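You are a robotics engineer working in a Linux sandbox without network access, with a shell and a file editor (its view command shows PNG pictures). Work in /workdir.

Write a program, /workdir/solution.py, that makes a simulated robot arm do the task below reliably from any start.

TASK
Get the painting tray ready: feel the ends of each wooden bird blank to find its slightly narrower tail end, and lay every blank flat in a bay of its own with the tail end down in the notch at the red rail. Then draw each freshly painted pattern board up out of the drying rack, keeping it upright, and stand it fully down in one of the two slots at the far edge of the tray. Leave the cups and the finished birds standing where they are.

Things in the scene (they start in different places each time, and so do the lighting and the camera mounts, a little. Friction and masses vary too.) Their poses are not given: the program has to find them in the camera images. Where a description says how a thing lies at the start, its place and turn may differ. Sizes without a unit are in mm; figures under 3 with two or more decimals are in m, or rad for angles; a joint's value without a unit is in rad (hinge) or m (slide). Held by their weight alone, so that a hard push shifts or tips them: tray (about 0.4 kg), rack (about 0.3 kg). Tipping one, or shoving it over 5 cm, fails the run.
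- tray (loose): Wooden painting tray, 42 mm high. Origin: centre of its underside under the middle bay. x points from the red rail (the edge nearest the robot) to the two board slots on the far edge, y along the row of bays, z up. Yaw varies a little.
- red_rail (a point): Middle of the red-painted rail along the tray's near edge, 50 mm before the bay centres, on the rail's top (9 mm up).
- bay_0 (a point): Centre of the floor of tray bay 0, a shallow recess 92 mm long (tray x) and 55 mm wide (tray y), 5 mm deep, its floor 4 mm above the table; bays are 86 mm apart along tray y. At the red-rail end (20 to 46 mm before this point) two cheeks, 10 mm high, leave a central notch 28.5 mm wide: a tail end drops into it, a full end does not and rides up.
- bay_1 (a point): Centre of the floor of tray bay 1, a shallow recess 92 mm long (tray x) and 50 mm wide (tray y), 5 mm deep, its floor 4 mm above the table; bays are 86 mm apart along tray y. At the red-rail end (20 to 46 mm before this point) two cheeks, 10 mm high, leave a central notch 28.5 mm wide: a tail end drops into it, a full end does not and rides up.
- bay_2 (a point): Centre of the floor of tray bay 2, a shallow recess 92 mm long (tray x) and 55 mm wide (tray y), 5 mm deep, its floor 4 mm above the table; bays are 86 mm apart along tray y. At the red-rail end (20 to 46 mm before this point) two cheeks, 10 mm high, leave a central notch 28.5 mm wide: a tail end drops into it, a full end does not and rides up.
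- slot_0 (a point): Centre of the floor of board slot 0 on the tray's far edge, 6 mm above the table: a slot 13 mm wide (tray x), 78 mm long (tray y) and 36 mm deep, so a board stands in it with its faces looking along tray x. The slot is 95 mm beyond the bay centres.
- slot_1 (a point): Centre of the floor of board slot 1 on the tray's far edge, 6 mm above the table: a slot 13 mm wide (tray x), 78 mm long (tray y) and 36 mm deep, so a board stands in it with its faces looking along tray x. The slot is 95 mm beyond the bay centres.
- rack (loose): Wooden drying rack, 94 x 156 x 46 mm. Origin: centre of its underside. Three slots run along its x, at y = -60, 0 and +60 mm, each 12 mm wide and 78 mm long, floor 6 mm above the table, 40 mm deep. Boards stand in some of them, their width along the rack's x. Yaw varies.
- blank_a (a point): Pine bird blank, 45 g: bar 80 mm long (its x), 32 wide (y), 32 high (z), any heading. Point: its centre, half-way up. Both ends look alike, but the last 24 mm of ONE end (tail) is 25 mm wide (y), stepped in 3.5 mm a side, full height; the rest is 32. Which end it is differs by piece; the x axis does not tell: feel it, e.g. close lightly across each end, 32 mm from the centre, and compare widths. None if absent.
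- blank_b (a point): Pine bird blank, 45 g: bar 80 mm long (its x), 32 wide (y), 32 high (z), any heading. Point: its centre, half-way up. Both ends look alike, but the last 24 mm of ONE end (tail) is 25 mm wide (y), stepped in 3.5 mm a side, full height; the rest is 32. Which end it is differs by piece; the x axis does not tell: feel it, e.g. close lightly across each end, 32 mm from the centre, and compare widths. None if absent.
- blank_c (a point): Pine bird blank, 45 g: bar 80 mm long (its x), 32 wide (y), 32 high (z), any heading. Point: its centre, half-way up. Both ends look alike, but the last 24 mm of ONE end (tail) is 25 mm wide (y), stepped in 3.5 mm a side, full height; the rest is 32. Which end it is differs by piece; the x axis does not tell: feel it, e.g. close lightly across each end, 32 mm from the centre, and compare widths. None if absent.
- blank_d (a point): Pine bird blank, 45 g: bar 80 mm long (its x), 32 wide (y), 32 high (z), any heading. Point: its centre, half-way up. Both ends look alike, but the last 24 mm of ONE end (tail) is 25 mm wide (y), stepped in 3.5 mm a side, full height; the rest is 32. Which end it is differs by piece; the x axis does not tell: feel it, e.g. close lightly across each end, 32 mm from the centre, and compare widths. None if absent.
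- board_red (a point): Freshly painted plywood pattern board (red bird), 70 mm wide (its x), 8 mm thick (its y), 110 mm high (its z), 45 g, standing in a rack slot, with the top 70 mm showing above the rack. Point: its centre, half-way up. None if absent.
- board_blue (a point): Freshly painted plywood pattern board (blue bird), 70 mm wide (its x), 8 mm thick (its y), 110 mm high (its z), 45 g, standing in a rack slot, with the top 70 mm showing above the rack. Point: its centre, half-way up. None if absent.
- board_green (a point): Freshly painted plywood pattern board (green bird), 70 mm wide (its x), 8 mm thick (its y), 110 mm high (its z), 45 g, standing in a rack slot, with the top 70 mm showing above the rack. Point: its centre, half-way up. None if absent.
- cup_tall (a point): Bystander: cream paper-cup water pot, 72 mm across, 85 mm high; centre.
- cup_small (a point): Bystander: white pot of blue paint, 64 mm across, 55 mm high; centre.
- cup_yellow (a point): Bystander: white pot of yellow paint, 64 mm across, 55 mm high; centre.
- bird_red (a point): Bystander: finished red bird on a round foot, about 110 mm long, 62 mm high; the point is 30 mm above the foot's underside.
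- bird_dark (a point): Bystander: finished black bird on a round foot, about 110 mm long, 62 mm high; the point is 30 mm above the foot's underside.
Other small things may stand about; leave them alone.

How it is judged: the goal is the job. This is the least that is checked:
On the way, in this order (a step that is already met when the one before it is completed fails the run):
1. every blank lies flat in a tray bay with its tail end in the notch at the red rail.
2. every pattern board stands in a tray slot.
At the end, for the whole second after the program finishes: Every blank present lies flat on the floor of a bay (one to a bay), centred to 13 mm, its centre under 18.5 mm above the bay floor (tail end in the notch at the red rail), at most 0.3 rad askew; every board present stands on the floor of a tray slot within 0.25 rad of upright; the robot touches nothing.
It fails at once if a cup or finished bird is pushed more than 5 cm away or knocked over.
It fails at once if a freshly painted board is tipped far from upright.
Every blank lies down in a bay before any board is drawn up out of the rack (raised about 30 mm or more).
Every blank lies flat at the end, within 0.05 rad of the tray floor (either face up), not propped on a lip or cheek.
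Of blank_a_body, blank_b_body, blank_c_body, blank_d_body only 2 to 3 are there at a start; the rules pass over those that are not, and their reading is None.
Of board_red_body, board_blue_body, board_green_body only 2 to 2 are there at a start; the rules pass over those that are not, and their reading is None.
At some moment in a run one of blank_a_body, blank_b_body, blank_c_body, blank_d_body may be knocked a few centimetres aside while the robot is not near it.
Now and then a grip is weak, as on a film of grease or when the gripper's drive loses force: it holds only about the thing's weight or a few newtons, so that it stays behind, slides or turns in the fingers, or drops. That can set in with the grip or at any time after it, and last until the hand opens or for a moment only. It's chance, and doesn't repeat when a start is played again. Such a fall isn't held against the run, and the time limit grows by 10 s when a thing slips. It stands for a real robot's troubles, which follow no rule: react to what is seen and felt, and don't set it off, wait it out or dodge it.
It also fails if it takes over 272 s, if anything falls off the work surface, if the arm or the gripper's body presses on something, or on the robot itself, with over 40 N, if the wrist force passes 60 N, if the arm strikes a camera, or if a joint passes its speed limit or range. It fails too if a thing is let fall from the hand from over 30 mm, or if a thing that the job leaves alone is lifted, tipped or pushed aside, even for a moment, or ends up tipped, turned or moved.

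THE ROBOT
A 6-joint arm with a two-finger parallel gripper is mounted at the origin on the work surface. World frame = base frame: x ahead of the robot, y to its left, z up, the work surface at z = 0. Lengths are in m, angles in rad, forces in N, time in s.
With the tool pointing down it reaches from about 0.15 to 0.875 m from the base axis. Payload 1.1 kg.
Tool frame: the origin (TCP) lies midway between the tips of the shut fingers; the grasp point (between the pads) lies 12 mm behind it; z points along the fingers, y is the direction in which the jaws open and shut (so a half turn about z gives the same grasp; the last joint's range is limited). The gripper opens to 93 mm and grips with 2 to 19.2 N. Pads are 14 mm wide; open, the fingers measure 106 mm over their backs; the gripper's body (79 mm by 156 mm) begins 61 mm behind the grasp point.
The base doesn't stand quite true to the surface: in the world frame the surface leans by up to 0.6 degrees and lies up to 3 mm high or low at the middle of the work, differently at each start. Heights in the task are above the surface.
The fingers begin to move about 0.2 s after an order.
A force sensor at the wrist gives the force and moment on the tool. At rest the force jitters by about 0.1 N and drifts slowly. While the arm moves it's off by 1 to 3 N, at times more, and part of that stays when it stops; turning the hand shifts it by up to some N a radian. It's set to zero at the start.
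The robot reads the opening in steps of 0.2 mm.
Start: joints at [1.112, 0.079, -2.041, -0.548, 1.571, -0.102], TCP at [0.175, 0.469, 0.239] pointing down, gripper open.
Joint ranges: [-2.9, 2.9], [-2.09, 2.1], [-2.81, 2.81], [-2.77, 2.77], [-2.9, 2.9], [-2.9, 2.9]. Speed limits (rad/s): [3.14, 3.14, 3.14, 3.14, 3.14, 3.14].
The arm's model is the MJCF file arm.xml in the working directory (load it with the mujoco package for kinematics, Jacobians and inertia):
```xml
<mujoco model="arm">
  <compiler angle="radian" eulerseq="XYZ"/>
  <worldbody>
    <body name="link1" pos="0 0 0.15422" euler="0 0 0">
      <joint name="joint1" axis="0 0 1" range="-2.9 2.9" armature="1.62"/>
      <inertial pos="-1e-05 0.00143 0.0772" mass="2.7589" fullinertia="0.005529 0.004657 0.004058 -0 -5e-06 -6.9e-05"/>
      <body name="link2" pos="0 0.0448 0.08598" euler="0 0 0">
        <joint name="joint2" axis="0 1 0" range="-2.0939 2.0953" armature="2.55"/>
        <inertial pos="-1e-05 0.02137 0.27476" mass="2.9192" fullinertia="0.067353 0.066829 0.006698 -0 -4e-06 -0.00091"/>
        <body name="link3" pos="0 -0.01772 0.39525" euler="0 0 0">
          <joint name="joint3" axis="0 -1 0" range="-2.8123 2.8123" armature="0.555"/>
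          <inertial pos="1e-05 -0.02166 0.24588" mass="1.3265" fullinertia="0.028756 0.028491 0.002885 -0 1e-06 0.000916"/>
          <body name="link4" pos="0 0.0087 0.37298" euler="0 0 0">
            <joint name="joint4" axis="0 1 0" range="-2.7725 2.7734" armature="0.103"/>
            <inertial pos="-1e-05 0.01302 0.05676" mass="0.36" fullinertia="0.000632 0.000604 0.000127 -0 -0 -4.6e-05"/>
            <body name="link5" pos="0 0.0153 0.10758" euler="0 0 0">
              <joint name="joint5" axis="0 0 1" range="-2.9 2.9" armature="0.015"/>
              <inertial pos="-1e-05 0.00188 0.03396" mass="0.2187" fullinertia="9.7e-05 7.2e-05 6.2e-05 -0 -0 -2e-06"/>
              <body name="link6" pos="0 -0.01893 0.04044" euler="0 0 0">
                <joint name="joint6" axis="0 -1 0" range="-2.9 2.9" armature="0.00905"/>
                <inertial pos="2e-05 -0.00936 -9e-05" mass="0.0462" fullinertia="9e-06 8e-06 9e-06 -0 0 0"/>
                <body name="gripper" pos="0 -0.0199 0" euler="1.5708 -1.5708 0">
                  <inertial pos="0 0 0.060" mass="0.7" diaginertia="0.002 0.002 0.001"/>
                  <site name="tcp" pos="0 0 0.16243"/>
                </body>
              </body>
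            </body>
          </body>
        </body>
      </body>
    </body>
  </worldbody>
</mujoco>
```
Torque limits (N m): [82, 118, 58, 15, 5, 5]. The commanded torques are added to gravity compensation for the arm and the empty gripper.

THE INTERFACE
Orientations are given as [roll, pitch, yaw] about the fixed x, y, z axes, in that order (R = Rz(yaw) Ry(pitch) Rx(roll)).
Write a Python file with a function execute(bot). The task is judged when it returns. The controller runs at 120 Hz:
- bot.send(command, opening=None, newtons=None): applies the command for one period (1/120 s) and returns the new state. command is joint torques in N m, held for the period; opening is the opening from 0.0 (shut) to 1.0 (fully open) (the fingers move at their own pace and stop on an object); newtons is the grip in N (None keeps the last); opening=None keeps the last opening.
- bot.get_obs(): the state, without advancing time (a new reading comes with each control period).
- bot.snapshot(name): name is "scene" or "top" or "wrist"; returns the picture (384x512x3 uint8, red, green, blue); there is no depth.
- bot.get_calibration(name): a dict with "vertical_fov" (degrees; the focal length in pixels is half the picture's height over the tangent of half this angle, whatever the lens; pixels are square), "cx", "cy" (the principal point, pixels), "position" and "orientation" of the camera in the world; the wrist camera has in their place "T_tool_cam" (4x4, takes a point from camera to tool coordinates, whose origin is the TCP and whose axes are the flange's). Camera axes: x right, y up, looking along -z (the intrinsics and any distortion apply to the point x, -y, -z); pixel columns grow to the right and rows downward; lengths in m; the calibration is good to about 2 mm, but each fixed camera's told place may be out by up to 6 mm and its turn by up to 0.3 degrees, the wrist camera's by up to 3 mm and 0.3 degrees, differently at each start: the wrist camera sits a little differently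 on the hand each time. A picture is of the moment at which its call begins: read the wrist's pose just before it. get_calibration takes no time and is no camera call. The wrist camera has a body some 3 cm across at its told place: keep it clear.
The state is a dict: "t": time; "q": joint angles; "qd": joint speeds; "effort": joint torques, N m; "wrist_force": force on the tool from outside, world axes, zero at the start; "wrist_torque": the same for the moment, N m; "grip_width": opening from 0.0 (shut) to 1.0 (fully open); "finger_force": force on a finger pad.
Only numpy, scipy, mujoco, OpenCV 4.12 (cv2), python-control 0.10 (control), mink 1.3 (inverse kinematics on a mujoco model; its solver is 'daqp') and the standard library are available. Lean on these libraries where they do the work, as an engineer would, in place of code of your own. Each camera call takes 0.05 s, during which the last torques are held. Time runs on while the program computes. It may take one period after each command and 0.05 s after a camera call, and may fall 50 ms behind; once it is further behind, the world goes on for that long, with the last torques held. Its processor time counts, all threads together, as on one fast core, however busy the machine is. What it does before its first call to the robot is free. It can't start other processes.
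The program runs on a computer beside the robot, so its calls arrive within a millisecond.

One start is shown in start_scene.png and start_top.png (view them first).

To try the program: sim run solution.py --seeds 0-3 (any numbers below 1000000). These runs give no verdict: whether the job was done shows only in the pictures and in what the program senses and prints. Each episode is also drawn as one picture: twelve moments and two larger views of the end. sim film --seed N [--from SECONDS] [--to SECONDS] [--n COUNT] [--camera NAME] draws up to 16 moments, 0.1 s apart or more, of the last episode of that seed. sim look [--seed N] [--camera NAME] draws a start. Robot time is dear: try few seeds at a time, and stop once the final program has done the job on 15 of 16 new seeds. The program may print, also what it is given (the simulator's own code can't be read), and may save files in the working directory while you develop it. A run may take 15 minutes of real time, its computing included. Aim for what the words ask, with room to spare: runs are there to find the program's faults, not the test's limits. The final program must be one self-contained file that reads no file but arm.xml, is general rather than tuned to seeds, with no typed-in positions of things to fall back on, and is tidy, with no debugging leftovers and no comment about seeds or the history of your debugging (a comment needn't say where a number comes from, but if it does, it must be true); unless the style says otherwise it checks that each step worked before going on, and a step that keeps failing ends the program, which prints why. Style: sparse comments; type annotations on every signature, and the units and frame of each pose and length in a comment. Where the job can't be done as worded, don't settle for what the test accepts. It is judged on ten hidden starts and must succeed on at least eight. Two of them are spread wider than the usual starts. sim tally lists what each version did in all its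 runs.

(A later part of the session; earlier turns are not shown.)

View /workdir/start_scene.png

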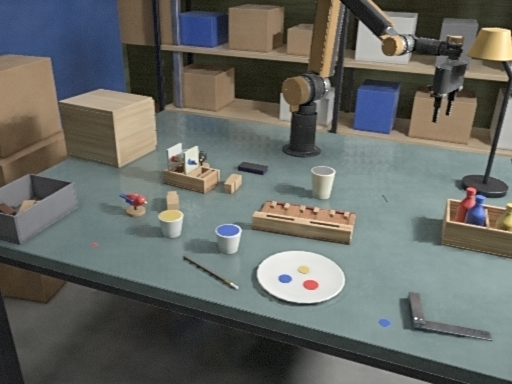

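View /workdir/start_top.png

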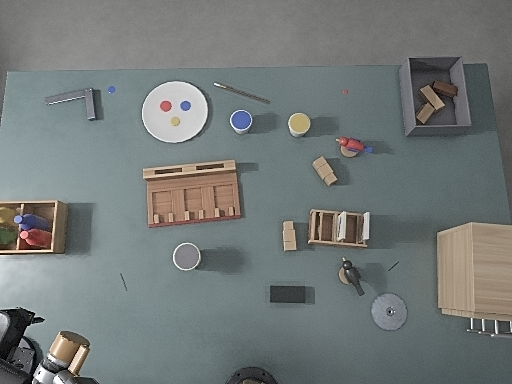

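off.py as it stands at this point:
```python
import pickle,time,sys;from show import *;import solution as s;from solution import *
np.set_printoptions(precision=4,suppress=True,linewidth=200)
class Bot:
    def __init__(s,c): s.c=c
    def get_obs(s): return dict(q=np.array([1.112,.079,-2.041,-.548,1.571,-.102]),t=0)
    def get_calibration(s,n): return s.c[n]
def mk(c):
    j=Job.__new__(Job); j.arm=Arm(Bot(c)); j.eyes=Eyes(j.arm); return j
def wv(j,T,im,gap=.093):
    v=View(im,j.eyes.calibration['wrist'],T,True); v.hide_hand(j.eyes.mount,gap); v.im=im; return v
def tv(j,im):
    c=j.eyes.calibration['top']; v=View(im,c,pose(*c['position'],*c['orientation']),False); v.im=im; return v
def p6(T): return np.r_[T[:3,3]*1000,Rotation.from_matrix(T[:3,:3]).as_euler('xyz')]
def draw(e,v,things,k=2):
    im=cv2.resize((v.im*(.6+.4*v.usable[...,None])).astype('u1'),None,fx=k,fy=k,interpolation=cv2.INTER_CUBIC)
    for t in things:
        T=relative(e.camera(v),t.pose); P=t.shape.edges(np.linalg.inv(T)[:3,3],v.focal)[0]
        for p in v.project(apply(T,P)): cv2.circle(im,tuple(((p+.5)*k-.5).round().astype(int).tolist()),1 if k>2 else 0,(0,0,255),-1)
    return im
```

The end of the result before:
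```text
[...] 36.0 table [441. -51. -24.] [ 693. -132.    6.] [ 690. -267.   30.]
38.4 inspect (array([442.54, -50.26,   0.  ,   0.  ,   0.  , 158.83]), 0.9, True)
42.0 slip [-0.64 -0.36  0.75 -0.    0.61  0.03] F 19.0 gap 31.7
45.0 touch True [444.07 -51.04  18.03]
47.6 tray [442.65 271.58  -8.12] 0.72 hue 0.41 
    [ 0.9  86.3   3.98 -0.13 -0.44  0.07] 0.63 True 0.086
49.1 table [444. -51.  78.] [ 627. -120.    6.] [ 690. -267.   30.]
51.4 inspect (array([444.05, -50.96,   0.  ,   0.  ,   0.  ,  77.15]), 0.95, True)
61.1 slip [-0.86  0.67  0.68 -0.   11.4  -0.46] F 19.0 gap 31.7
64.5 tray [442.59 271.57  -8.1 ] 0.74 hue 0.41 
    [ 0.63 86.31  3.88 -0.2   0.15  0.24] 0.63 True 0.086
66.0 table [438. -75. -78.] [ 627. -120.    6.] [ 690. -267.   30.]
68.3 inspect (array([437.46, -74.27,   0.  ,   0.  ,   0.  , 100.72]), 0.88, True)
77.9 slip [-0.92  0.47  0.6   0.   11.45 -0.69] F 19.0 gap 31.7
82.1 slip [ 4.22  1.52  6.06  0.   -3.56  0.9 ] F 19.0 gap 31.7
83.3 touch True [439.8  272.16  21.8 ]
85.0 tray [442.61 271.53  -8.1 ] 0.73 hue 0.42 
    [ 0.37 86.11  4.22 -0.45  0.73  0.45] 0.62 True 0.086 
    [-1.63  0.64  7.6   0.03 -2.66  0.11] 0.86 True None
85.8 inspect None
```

```bash
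cd /workdir; cat > v.py <<'E'
import sys;from off import *
c,V,L=pickle.load(open(f'd/{sys.argv[1]}.pkl','rb'));ts=[float(a) for a in sys.argv[2:]]
ims=[]
for v in ([min(V,key=lambda v:abs(v['t']-t)) for t in ts] or V):
    im=v['im'].copy();cv2.putText(im,'%.1f'%v['t'],(5,20),0,.7,(255,255,0),2);ims.append(im)
mont(ims,4 if len(ims)>4 else 2,s=1 if len(ims)>4 else 2)
E
python v.py 283403 28.4 31.2 34.3 41.9 51.2 61 68.2 77.8 82 84.8 85.7 66
python -c "
import pickle,numpy as np
np.set_printoptions(precision=2,suppress=True,linewidth=200)
c,V,L=pickle.load(open('d/283403.pkl','rb'))
for r in L[(L[:,0]>57)&(L[:,0]<64)][::12]: print('%.2f'%r[0],r[1:7]*1e3,r[7:10],'%.1f %.1f'%(r[10]*1e3,r[11]),r[12:15]*1e3)"
```

View /workdir/m.png

```text
57.01 [ 0.06  0.13  0.08  0.29 -0.17 -0.15] [-0.35  0.11 -0.01] 24.8 19.0 [437.6  -79.24  18.  ]
57.11 [ 0.06  0.12  0.06  0.31 -0.17 -0.16] [-0.27  0.1  -0.12] 24.8 19.0 [437.6  -79.24  18.  ]
57.21 [ 0.04  0.11  0.06  0.31 -0.17 -0.15] [-0.36  0.17  0.14] 29.5 0.0 [437.6  -79.24  18.  ]
57.31 [ 0.01  0.12  0.09  0.33 -0.16 -0.14] [-0.39  0.02  0.12] 42.8 0.0 [437.6  -79.24  18.  ]
57.41 [-0.1   0.13  0.08  0.31 -0.17 -0.15] [-0.39  0.16 -0.04] 44.8 0.0 [437.6  -79.24  18.  ]
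57.51 [-0.1   0.12  0.07  0.31 -0.17 -0.14] [-0.39  0.22 -0.02] 45.0 0.0 [437.6  -79.24  18.  ]
57.61 [-0.11  0.11  0.06  0.31 -0.17 -0.13] [-0.24  0.2  -0.01] 45.0 0.0 [437.6  -79.24  18.  ]
57.71 [-0.35  0.13 -0.35 -0.42  0.57 -2.43] [-0.78 -0.16 -0.06] 45.0 0.0 [437.82 -78.3   18.  ]
57.81 [-0.32 -0.31 -1.27 -1.67  0.59 -1.81] [-0.52 -0.4   0.51] 45.0 0.0 [439.14 -72.49  18.  ]
57.91 [-0.31 -0.61 -0.93 -1.06  0.6  -1.29] [-0.31 -0.47 -0.33] 45.0 0.0 [441.75 -61.06  18.  ]
58.01 [-0.36 -0.44 -0.48 -0.5   0.62 -0.95] [0.04 0.9  0.44] 45.0 0.0 [445.02 -46.72  18.  ]
58.11 [-0.38 -0.24 -0.26 -0.27  0.6  -0.54] [0.1  0.23 0.44] 45.0 0.0 [448.01 -33.61  18.  ]
58.21 [-0.29 -0.1  -0.16 -0.13  0.6  -0.07] [-0.57  0.47  0.54] 45.0 0.0 [449.9  -25.31  18.  ]
58.31 [-0.04  0.1  -0.01 -0.01  0.62  0.34] [-0.56  0.43  0.31] 45.0 0.0 [450.49 -22.74  18.  ]
58.41 [0.05 0.09 0.02 0.02 0.63 0.42] [-0.35  0.21  0.3 ] 45.0 0.0 [450.5  -22.69  18.  ]
58.51 [0.04 0.09 0.02 0.01 0.66 0.43] [-0.36  0.13  0.23] 45.0 0.0 [450.5  -22.69  18.  ]
58.61 [0.03 0.09 0.03 0.02 0.63 0.42] [-0.4   0.22  0.3 ] 43.9 0.0 [450.5  -22.69  18.  ]
58.71 [0.02 0.1  0.01 0.02 0.65 0.44] [-0.46  0.26  0.3 ] 31.9 3.0 [450.5  -22.69  18.  ]
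58.81 [0.04 0.09 0.02 0.02 0.63 0.43] [-0.39  0.25  0.25] 31.9 3.0 [450.5  -22.69  18.  ]
58.91 [0.04 0.09 0.04 0.   0.64 0.43] [-0.23  0.3   0.15] 31.7 19.0 [450.5  -22.69  18.  ]
59.01 [0.06 0.09 0.03 0.02 0.63 0.43] [-0.26  0.31  0.12] 31.7 19.0 [450.5  -22.69  18.  ]
59.11 [0.02 0.1  0.01 0.01 0.66 0.43] [-0.46  0.28  0.19] 42.6 0.0 [450.5  -22.69  18.  ]
59.21 [0.05 0.09 0.01 0.02 0.65 0.42] [-0.28  0.38  0.24] 44.8 0.0 [450.5  -22.69  18.  ]
59.31 [0.02 0.09 0.02 0.01 0.65 0.42] [-0.37  0.33  0.19] 45.0 0.0 [450.5  -22.69  18.  ]
59.41 [-0.54 -0.09 -0.29 -0.37  0.56 -1.89] [0.15 1.11 0.64] 45.0 0.0 [450.21 -23.96  18.  ]
59.51 [-0.38 -0.65 -0.28 -0.46  0.59 -1.58] [-0.64 -0.08  0.39] 45.0 0.0 [447.82 -34.43  18.  ]
59.61 [ 0.49 -0.34 -0.02 -0.14  0.69 -0.39] [-0.63 -0.74  0.3 ] 45.0 0.0 [444.88 -47.32  18.  ]
59.71 [ 0.33 -0.34 -0.11 -0.14  0.52 -0.71] [-0.09  0.33 -0.14] 45.0 0.0 [444.05 -50.96  18.  ]
59.81 [ 0.37 -0.36 -0.09 -0.14  0.02 -0.7 ] [-0.22  0.4  -0.28] 45.0 0.0 [444.05 -50.96  18.  ]
59.91 [ 0.36 -0.34 -0.11 -0.14 -0.17 -0.7 ] [-0.01  0.37 -0.23] 45.0 0.0 [444.05 -50.96  18.  ]
60.01 [ 0.37 -0.34 -0.1  -0.13 -0.2  -0.69] [-0.07  0.49 -0.15] 38.6 0.0 [444.05 -50.96  18.  ]
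60.11 [ 0.14 -0.33 -0.09 -0.12 -0.17 -0.68] [ 0.04  0.23 -0.04] 31.9 3.0 [444.05 -50.96  18.  ]
60.21 [ 0.08 -0.34 -0.1  -0.13 -0.16 -0.67] [ 0.02  0.44 -0.01] 31.7 19.0 [444.05 -50.96  18.  ]
60.31 [-0.   -0.21 -0.08 -0.16 -0.19 -0.69] [-0.1   0.54 -0.55] 31.7 19.0 [444.05 -50.96  18.  ]
60.41 [ 0.   -0.05 -0.08 -0.15 -0.2  -0.69] [-0.2   0.57 -0.67] 31.7 19.0 [444.05 -50.96  18.  ]
60.51 [ 0.01 -0.06 -0.07 -0.18 -0.19 -0.7 ] [-0.16  0.62 -0.69] 31.7 19.0 [444.05 -50.96  18.  ]
60.61 [-0.   -0.04 -0.08 -0.13 -0.22 -0.68] [-0.12  0.42 -0.9 ] 31.7 19.0 [444.05 -50.96  18.01]
60.71 [-0.04  0.47  0.19  0.77 -0.19 -0.74] [-0.18  0.21 -0.94] 31.7 19.0 [444.05 -50.96  20.81]
60.81 [-0.12  0.98  0.37  0.06 -0.19 -0.82] [ 0.01  0.24 -0.16] 31.7 19.0 [444.05 -50.96  26.4 ]
60.91 [-0.13  0.71  0.26 -0.12 -0.19 -0.83] [-0.01  0.06 -0.33] 31.7 19.0 [444.05 -50.96  28.  ]
61.01 [-0.14  0.73  0.25 -0.09 -0.2  -0.84] [ 0.12 -0.05 -0.27] 31.7 19.0 [444.05 -50.96  28.  ]
61.16 [-0.15  0.26  0.23  0.1  -0.2  -0.19] [ 0.05 -0.06 -0.42] 31.7 19.0 [444.05 -50.96  28.18]
61.26 [-0.19 -0.77  0.03  0.27 -0.21 -0.25] [-0.11  0.08 -1.16] 31.7 19.0 [444.05 -50.96  32.12]
61.36 [-0.35 -0.53  0.14  0.17 -0.21 -0.42] [-0.04  0.98 -0.88] 31.7 19.0 [444.05 -50.96  43.73]
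61.46 [-0.09 -0.05  0.18 -0.23 -0.21 -0.71] [-1.2  -0.71 -0.2 ] 31.7 19.0 [444.05 -50.96  62.96]
61.56 [ 0.06  0.4   0.08 -0.53 -0.18 -1.04] [-0.19 -0.22 -0.75] 31.7 19.0 [444.05 -50.96  86.92]
61.66 [ 0.06  0.53 -0.01 -0.58 -0.19 -0.39] [-0.55 -0.15 -0.46] 31.7 19.0 [444.05 -50.96 111.27]
61.76 [-0.04  0.46 -0.14 -0.48 -0.2  -0.4 ] [ 0.28  0.46 -0.3 ] 31.9 8.0 [444.05 -50.96 131.55]
61.86 [-0.17  0.25 -0.14 -0.18 -0.2  -0.58] [0.31 0.38 0.16] 31.9 4.0 [444.05 -50.96 144.52]
61.96 [-0.24 -0.02 -0.06  0.25 -0.19 -0.65] [-0.04  0.41  0.17] 31.9 3.9 [444.05 -50.96 149.58]
62.06 [-0.2  -0.27  0.08  0.54 -0.2  -0.53] [ 0.01  0.37 -0.32] 31.5 3.8 [444.05 -50.94 150.  ]
62.16 [ 0.71 -0.46 -0.26  0.46 -0.16  2.68] [-0.06 -0.13 -0.02] 4.7 0.0 [444.05 -49.88 150.  ]
62.26 [ 0.63 -0.09 -0.27  0.29 -0.17  1.41] [ 0.02 -0.17  0.29] 0.7 0.0 [444.04 -45.66 150.  ]
62.36 [ 0.36  0.   -0.12 -0.09 -0.15  0.08] [-0.09 -0.11  0.44] 0.4 0.0 [444.03 -36.83 150.  ]
62.46 [ 0.19  0.01 -0.1  -0.51 -0.12 -0.76] [0.71 0.63 0.53] 0.4 0.0 [444.01 -22.72 150.  ]
62.56 [ 0.04  0.11 -0.13 -0.79 -0.12 -1.25] [ 0.54 -0.43  0.39] 0.4 0.0 [443.99  -3.27 150.  ]
62.66 [ 0.01  0.21  0.26 -0.64 -0.13 -1.52] [ 0.69 -0.17  0.19] 0.4 0.0 [443.96  21.06 150.  ]
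62.76 [-0.08  0.19  0.28  0.26 -0.17 -1.53] [ 0.97 -1.31 -0.11] 0.4 0.0 [443.92  49.38 150.  ]
62.86 [-0.1   0.07  0.26  1.12 -0.25 -1.32] [ 0.79 -1.29 -0.01] 0.4 0.0 [443.88  80.48 150.  ]
62.96 [-0.15  0.01  0.1   0.63 -0.35 -1.03] [0.47 0.41 0.38] 0.4 0.0 [443.84 112.96 150.  ]
63.06 [-0.15 -0.05  0.02  0.29 -0.47 -0.63] [-1.21  0.18  1.12] 0.4 0.0 [443.8  145.31 150.  ]
63.16 [-0.12 -0.08 -0.07  0.08 -0.54 -0.19] [0.45 0.38 0.29] 0.4 0.0 [443.76 176.05 150.  ]
63.26 [-0.1  -0.06 -0.14  0.06  0.12  0.27] [ 1.06 -0.42 -0.7 ] 0.4 0.0 [443.73 203.77 150.  ]
63.36 [-0.07 -0.09 -0.11  0.01  0.03  0.74] [ 0.85 -0.68 -0.85] 0.4 0.0 [443.7  227.34 150.  ]
63.46 [-0.05 -0.08 -0.1  -0.04 -0.07  1.13] [0.66 0.45 0.73] 0.4 0.0 [443.67 245.93 150.  ]
63.56 [ 0.05 -0.09 -0.    0.02 -0.14  1.46] [ 0.4  -0.32  0.18] 0.4 0.0 [443.66 259.14 150.  ]
63.66 [ 0.08  0.01 -0.    0.01 -0.2   1.64] [ 1.19 -0.72 -0.44] 0.4 0.0 [443.65 267.13 150.  ]
63.76 [ 0.11  0.02  0.04  0.07 -0.2   1.68] [ 1.26 -0.68 -0.58] 0.4 0.0 [443.64 270.7  150.  ]
63.86 [ 0.17  0.15  0.2   0.21 -0.18  1.55] [ 1.07 -0.88 -0.21] 0.4 0.0 [443.64 271.44 150.  ]
63.96 [ 0.27 -0.82 -0.66  0.11 -0.16  1.09] [ 1.78 -0.45 -0.24] 0.4 0.0 [441.07 271.03 151.16]
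```

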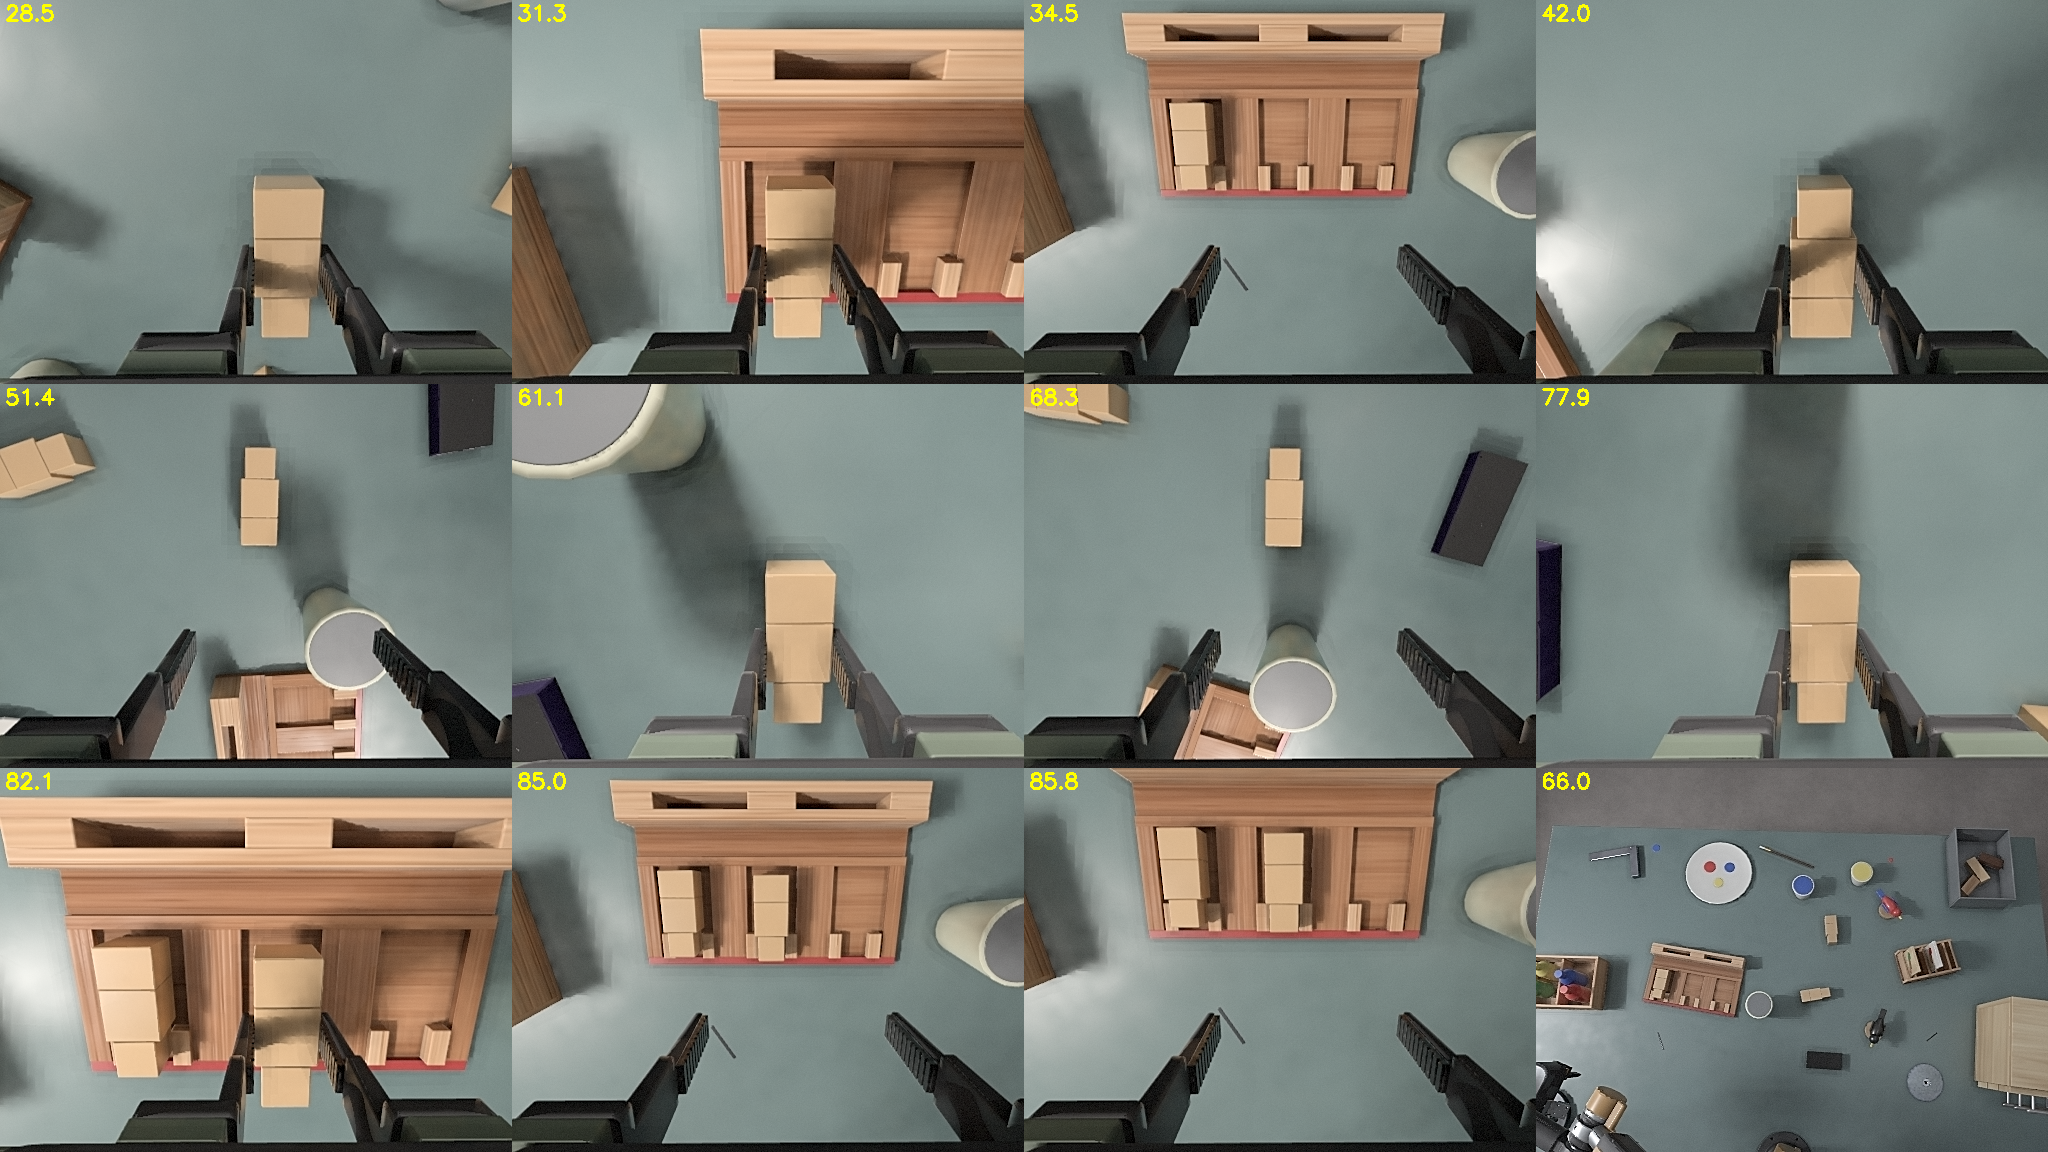

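```bash
cd /workdir; python -c "
import pickle,numpy as np
np.set_printoptions(precision=2,suppress=True,linewidth=200)
c,V,L=pickle.load(open('d/283403.pkl','rb'))
for r in L[(L[:,0]>61.6)&(L[:,0]<62.12)][::2]: print('%.2f'%r[0],r[7:10],'%.1f %.1f'%(r[10]*1e3,r[11]),r[14]*1e3)"
cat > t3.py <<'E'
from off import *
c,V,L=pickle.load(open(f'd/{sys.argv[1]}.pkl','rb'))
j=mk(c); W=[v for v in V if v['w']]; j.top=tv(j,V[0]['im']); j.tray,j.rack=j.spot_tray_and_rack()
vs=[wv(j,v['T'],v['im'],v['gap']) for v in W[:6]]
pr=[(v,j.rack) for v in vs[:2]];pt=[(v,j.tray) for v in vs[2:5]]
j.fit_coarsely(pr);j.eyes.fit(pt,(20,12,6));m0=j.eyes.mount;j.eyes.fit(pr+pt,(5,3,2),True)
print(p6(relative(m0,j.eyes.mount)),p6(j.arm.table))
for v,t in pr+pt+[(vs[5],j.tray)]:
    u=Thing(t.shape,t.pose);j.eyes.fit([(v,u)]);print(p6(relative(t.pose,u.pose)),u.support)
mont([draw(j.eyes,v,[t]) for v,t in pr+pt+[(vs[5],j.tray)]],3,s=.66)
E
python t3.py 283403
```

View /workdir/m.png

```text
61.61 [-0.41  0.04 -0.55] 31.7 19.0 99.34058155491115
61.62 [-0.24  0.1  -0.6 ] 31.7 19.0 103.40038448839186
61.64 [-0.23 -0.12 -0.44] 31.7 19.0 107.38449077422679
61.66 [-0.55 -0.15 -0.46] 31.7 19.0 111.27231999999998
61.67 [-0.46  0.   -0.55] 31.7 19.0 115.04407715419336
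61.69 [-0.26  0.25 -0.81] 31.7 19.0 118.68092715971959
61.71 [-0.06  0.26 -0.77] 31.7 19.0 122.16516940745477
61.73 [ 0.49  0.2  -0.54] 31.7 19.0 125.48041228977152
61.74 [ 0.36  0.18 -0.52] 31.9 14.2 128.61174773407186
61.76 [ 0.28  0.46 -0.3 ] 31.9 8.0 131.54592573631953
61.77 [ 0.07  0.75 -0.14] 31.9 5.6 134.27152889457372
61.79 [ 0.07  0.75 -0.1 ] 31.9 4.7 136.77914694252135
61.81 [-0.22  0.45 -0.11] 31.9 4.3 139.06155128300972
61.83 [-0.27  0.28  0.04] 31.9 4.1 141.1138695215801
61.84 [0.04 0.16 0.05] 31.9 4.0 142.93376000000004
61.86 [0.31 0.38 0.16] 31.9 4.0 144.52158632979612
61.88 [0.2  0.44 0.27] 31.9 4.0 145.8805919257874
61.89 [0.08 0.53 0.34] 31.9 3.9 147.01707453961794
61.91 [-0.09  0.51  0.41] 31.9 3.9 147.94056079328908
61.92 [-0.27  0.46  0.38] 31.9 3.9 148.66398071269356
61.94 [-0.18  0.34  0.34] 31.9 3.9 149.20384226114697
61.96 [-0.04  0.41  0.17] 31.9 3.9 149.58040587292228
61.98 [-0.01  0.43  0.01] 31.9 3.9 149.81785898678064
61.99 [-0.01  0.47 -0.19] 31.9 3.9 149.9444905795057
62.01 [ 0.06  0.49 -0.23] 31.9 3.9 149.99286569943686
62.02 [ 0.01  0.43 -0.38] 31.9 3.9 150.0
62.04 [-0.06  0.45 -0.44] 31.9 3.9 150.0
62.06 [ 0.01  0.37 -0.32] 31.5 3.8 150.0
62.08 [ 0.09  0.37 -0.25] 26.4 0.0 150.0
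62.09 [ 0.06  0.31 -0.09] 18.6 0.0 150.0
62.11 [ 0.04  0.3  -0.08] 13.1 0.0 150.0
[-1.6982  0.5529 -0.066   0.0015 -0.0046 -0.0003] [ 0.      0.      2.6705  0.0065 -0.0007  0.    ]
[-0.0634  0.1189  0.      0.      0.     -0.    ] 0.696
[ 0.1001 -0.1134  0.      0.      0.     -0.0005] 0.6420454545454546
[-0.0708  0.0301  0.      0.      0.      0.0005] 0.7577319587628866
[ 0.0526 -0.007   0.      0.      0.      0.0001] 0.7582644628099173
[ 0.0156 -0.0656  0.      0.      0.     -0.0002] 0.7506561679790026
[0.9637 0.457  0.     0.     0.     0.0019] 0.7642105263157895
```

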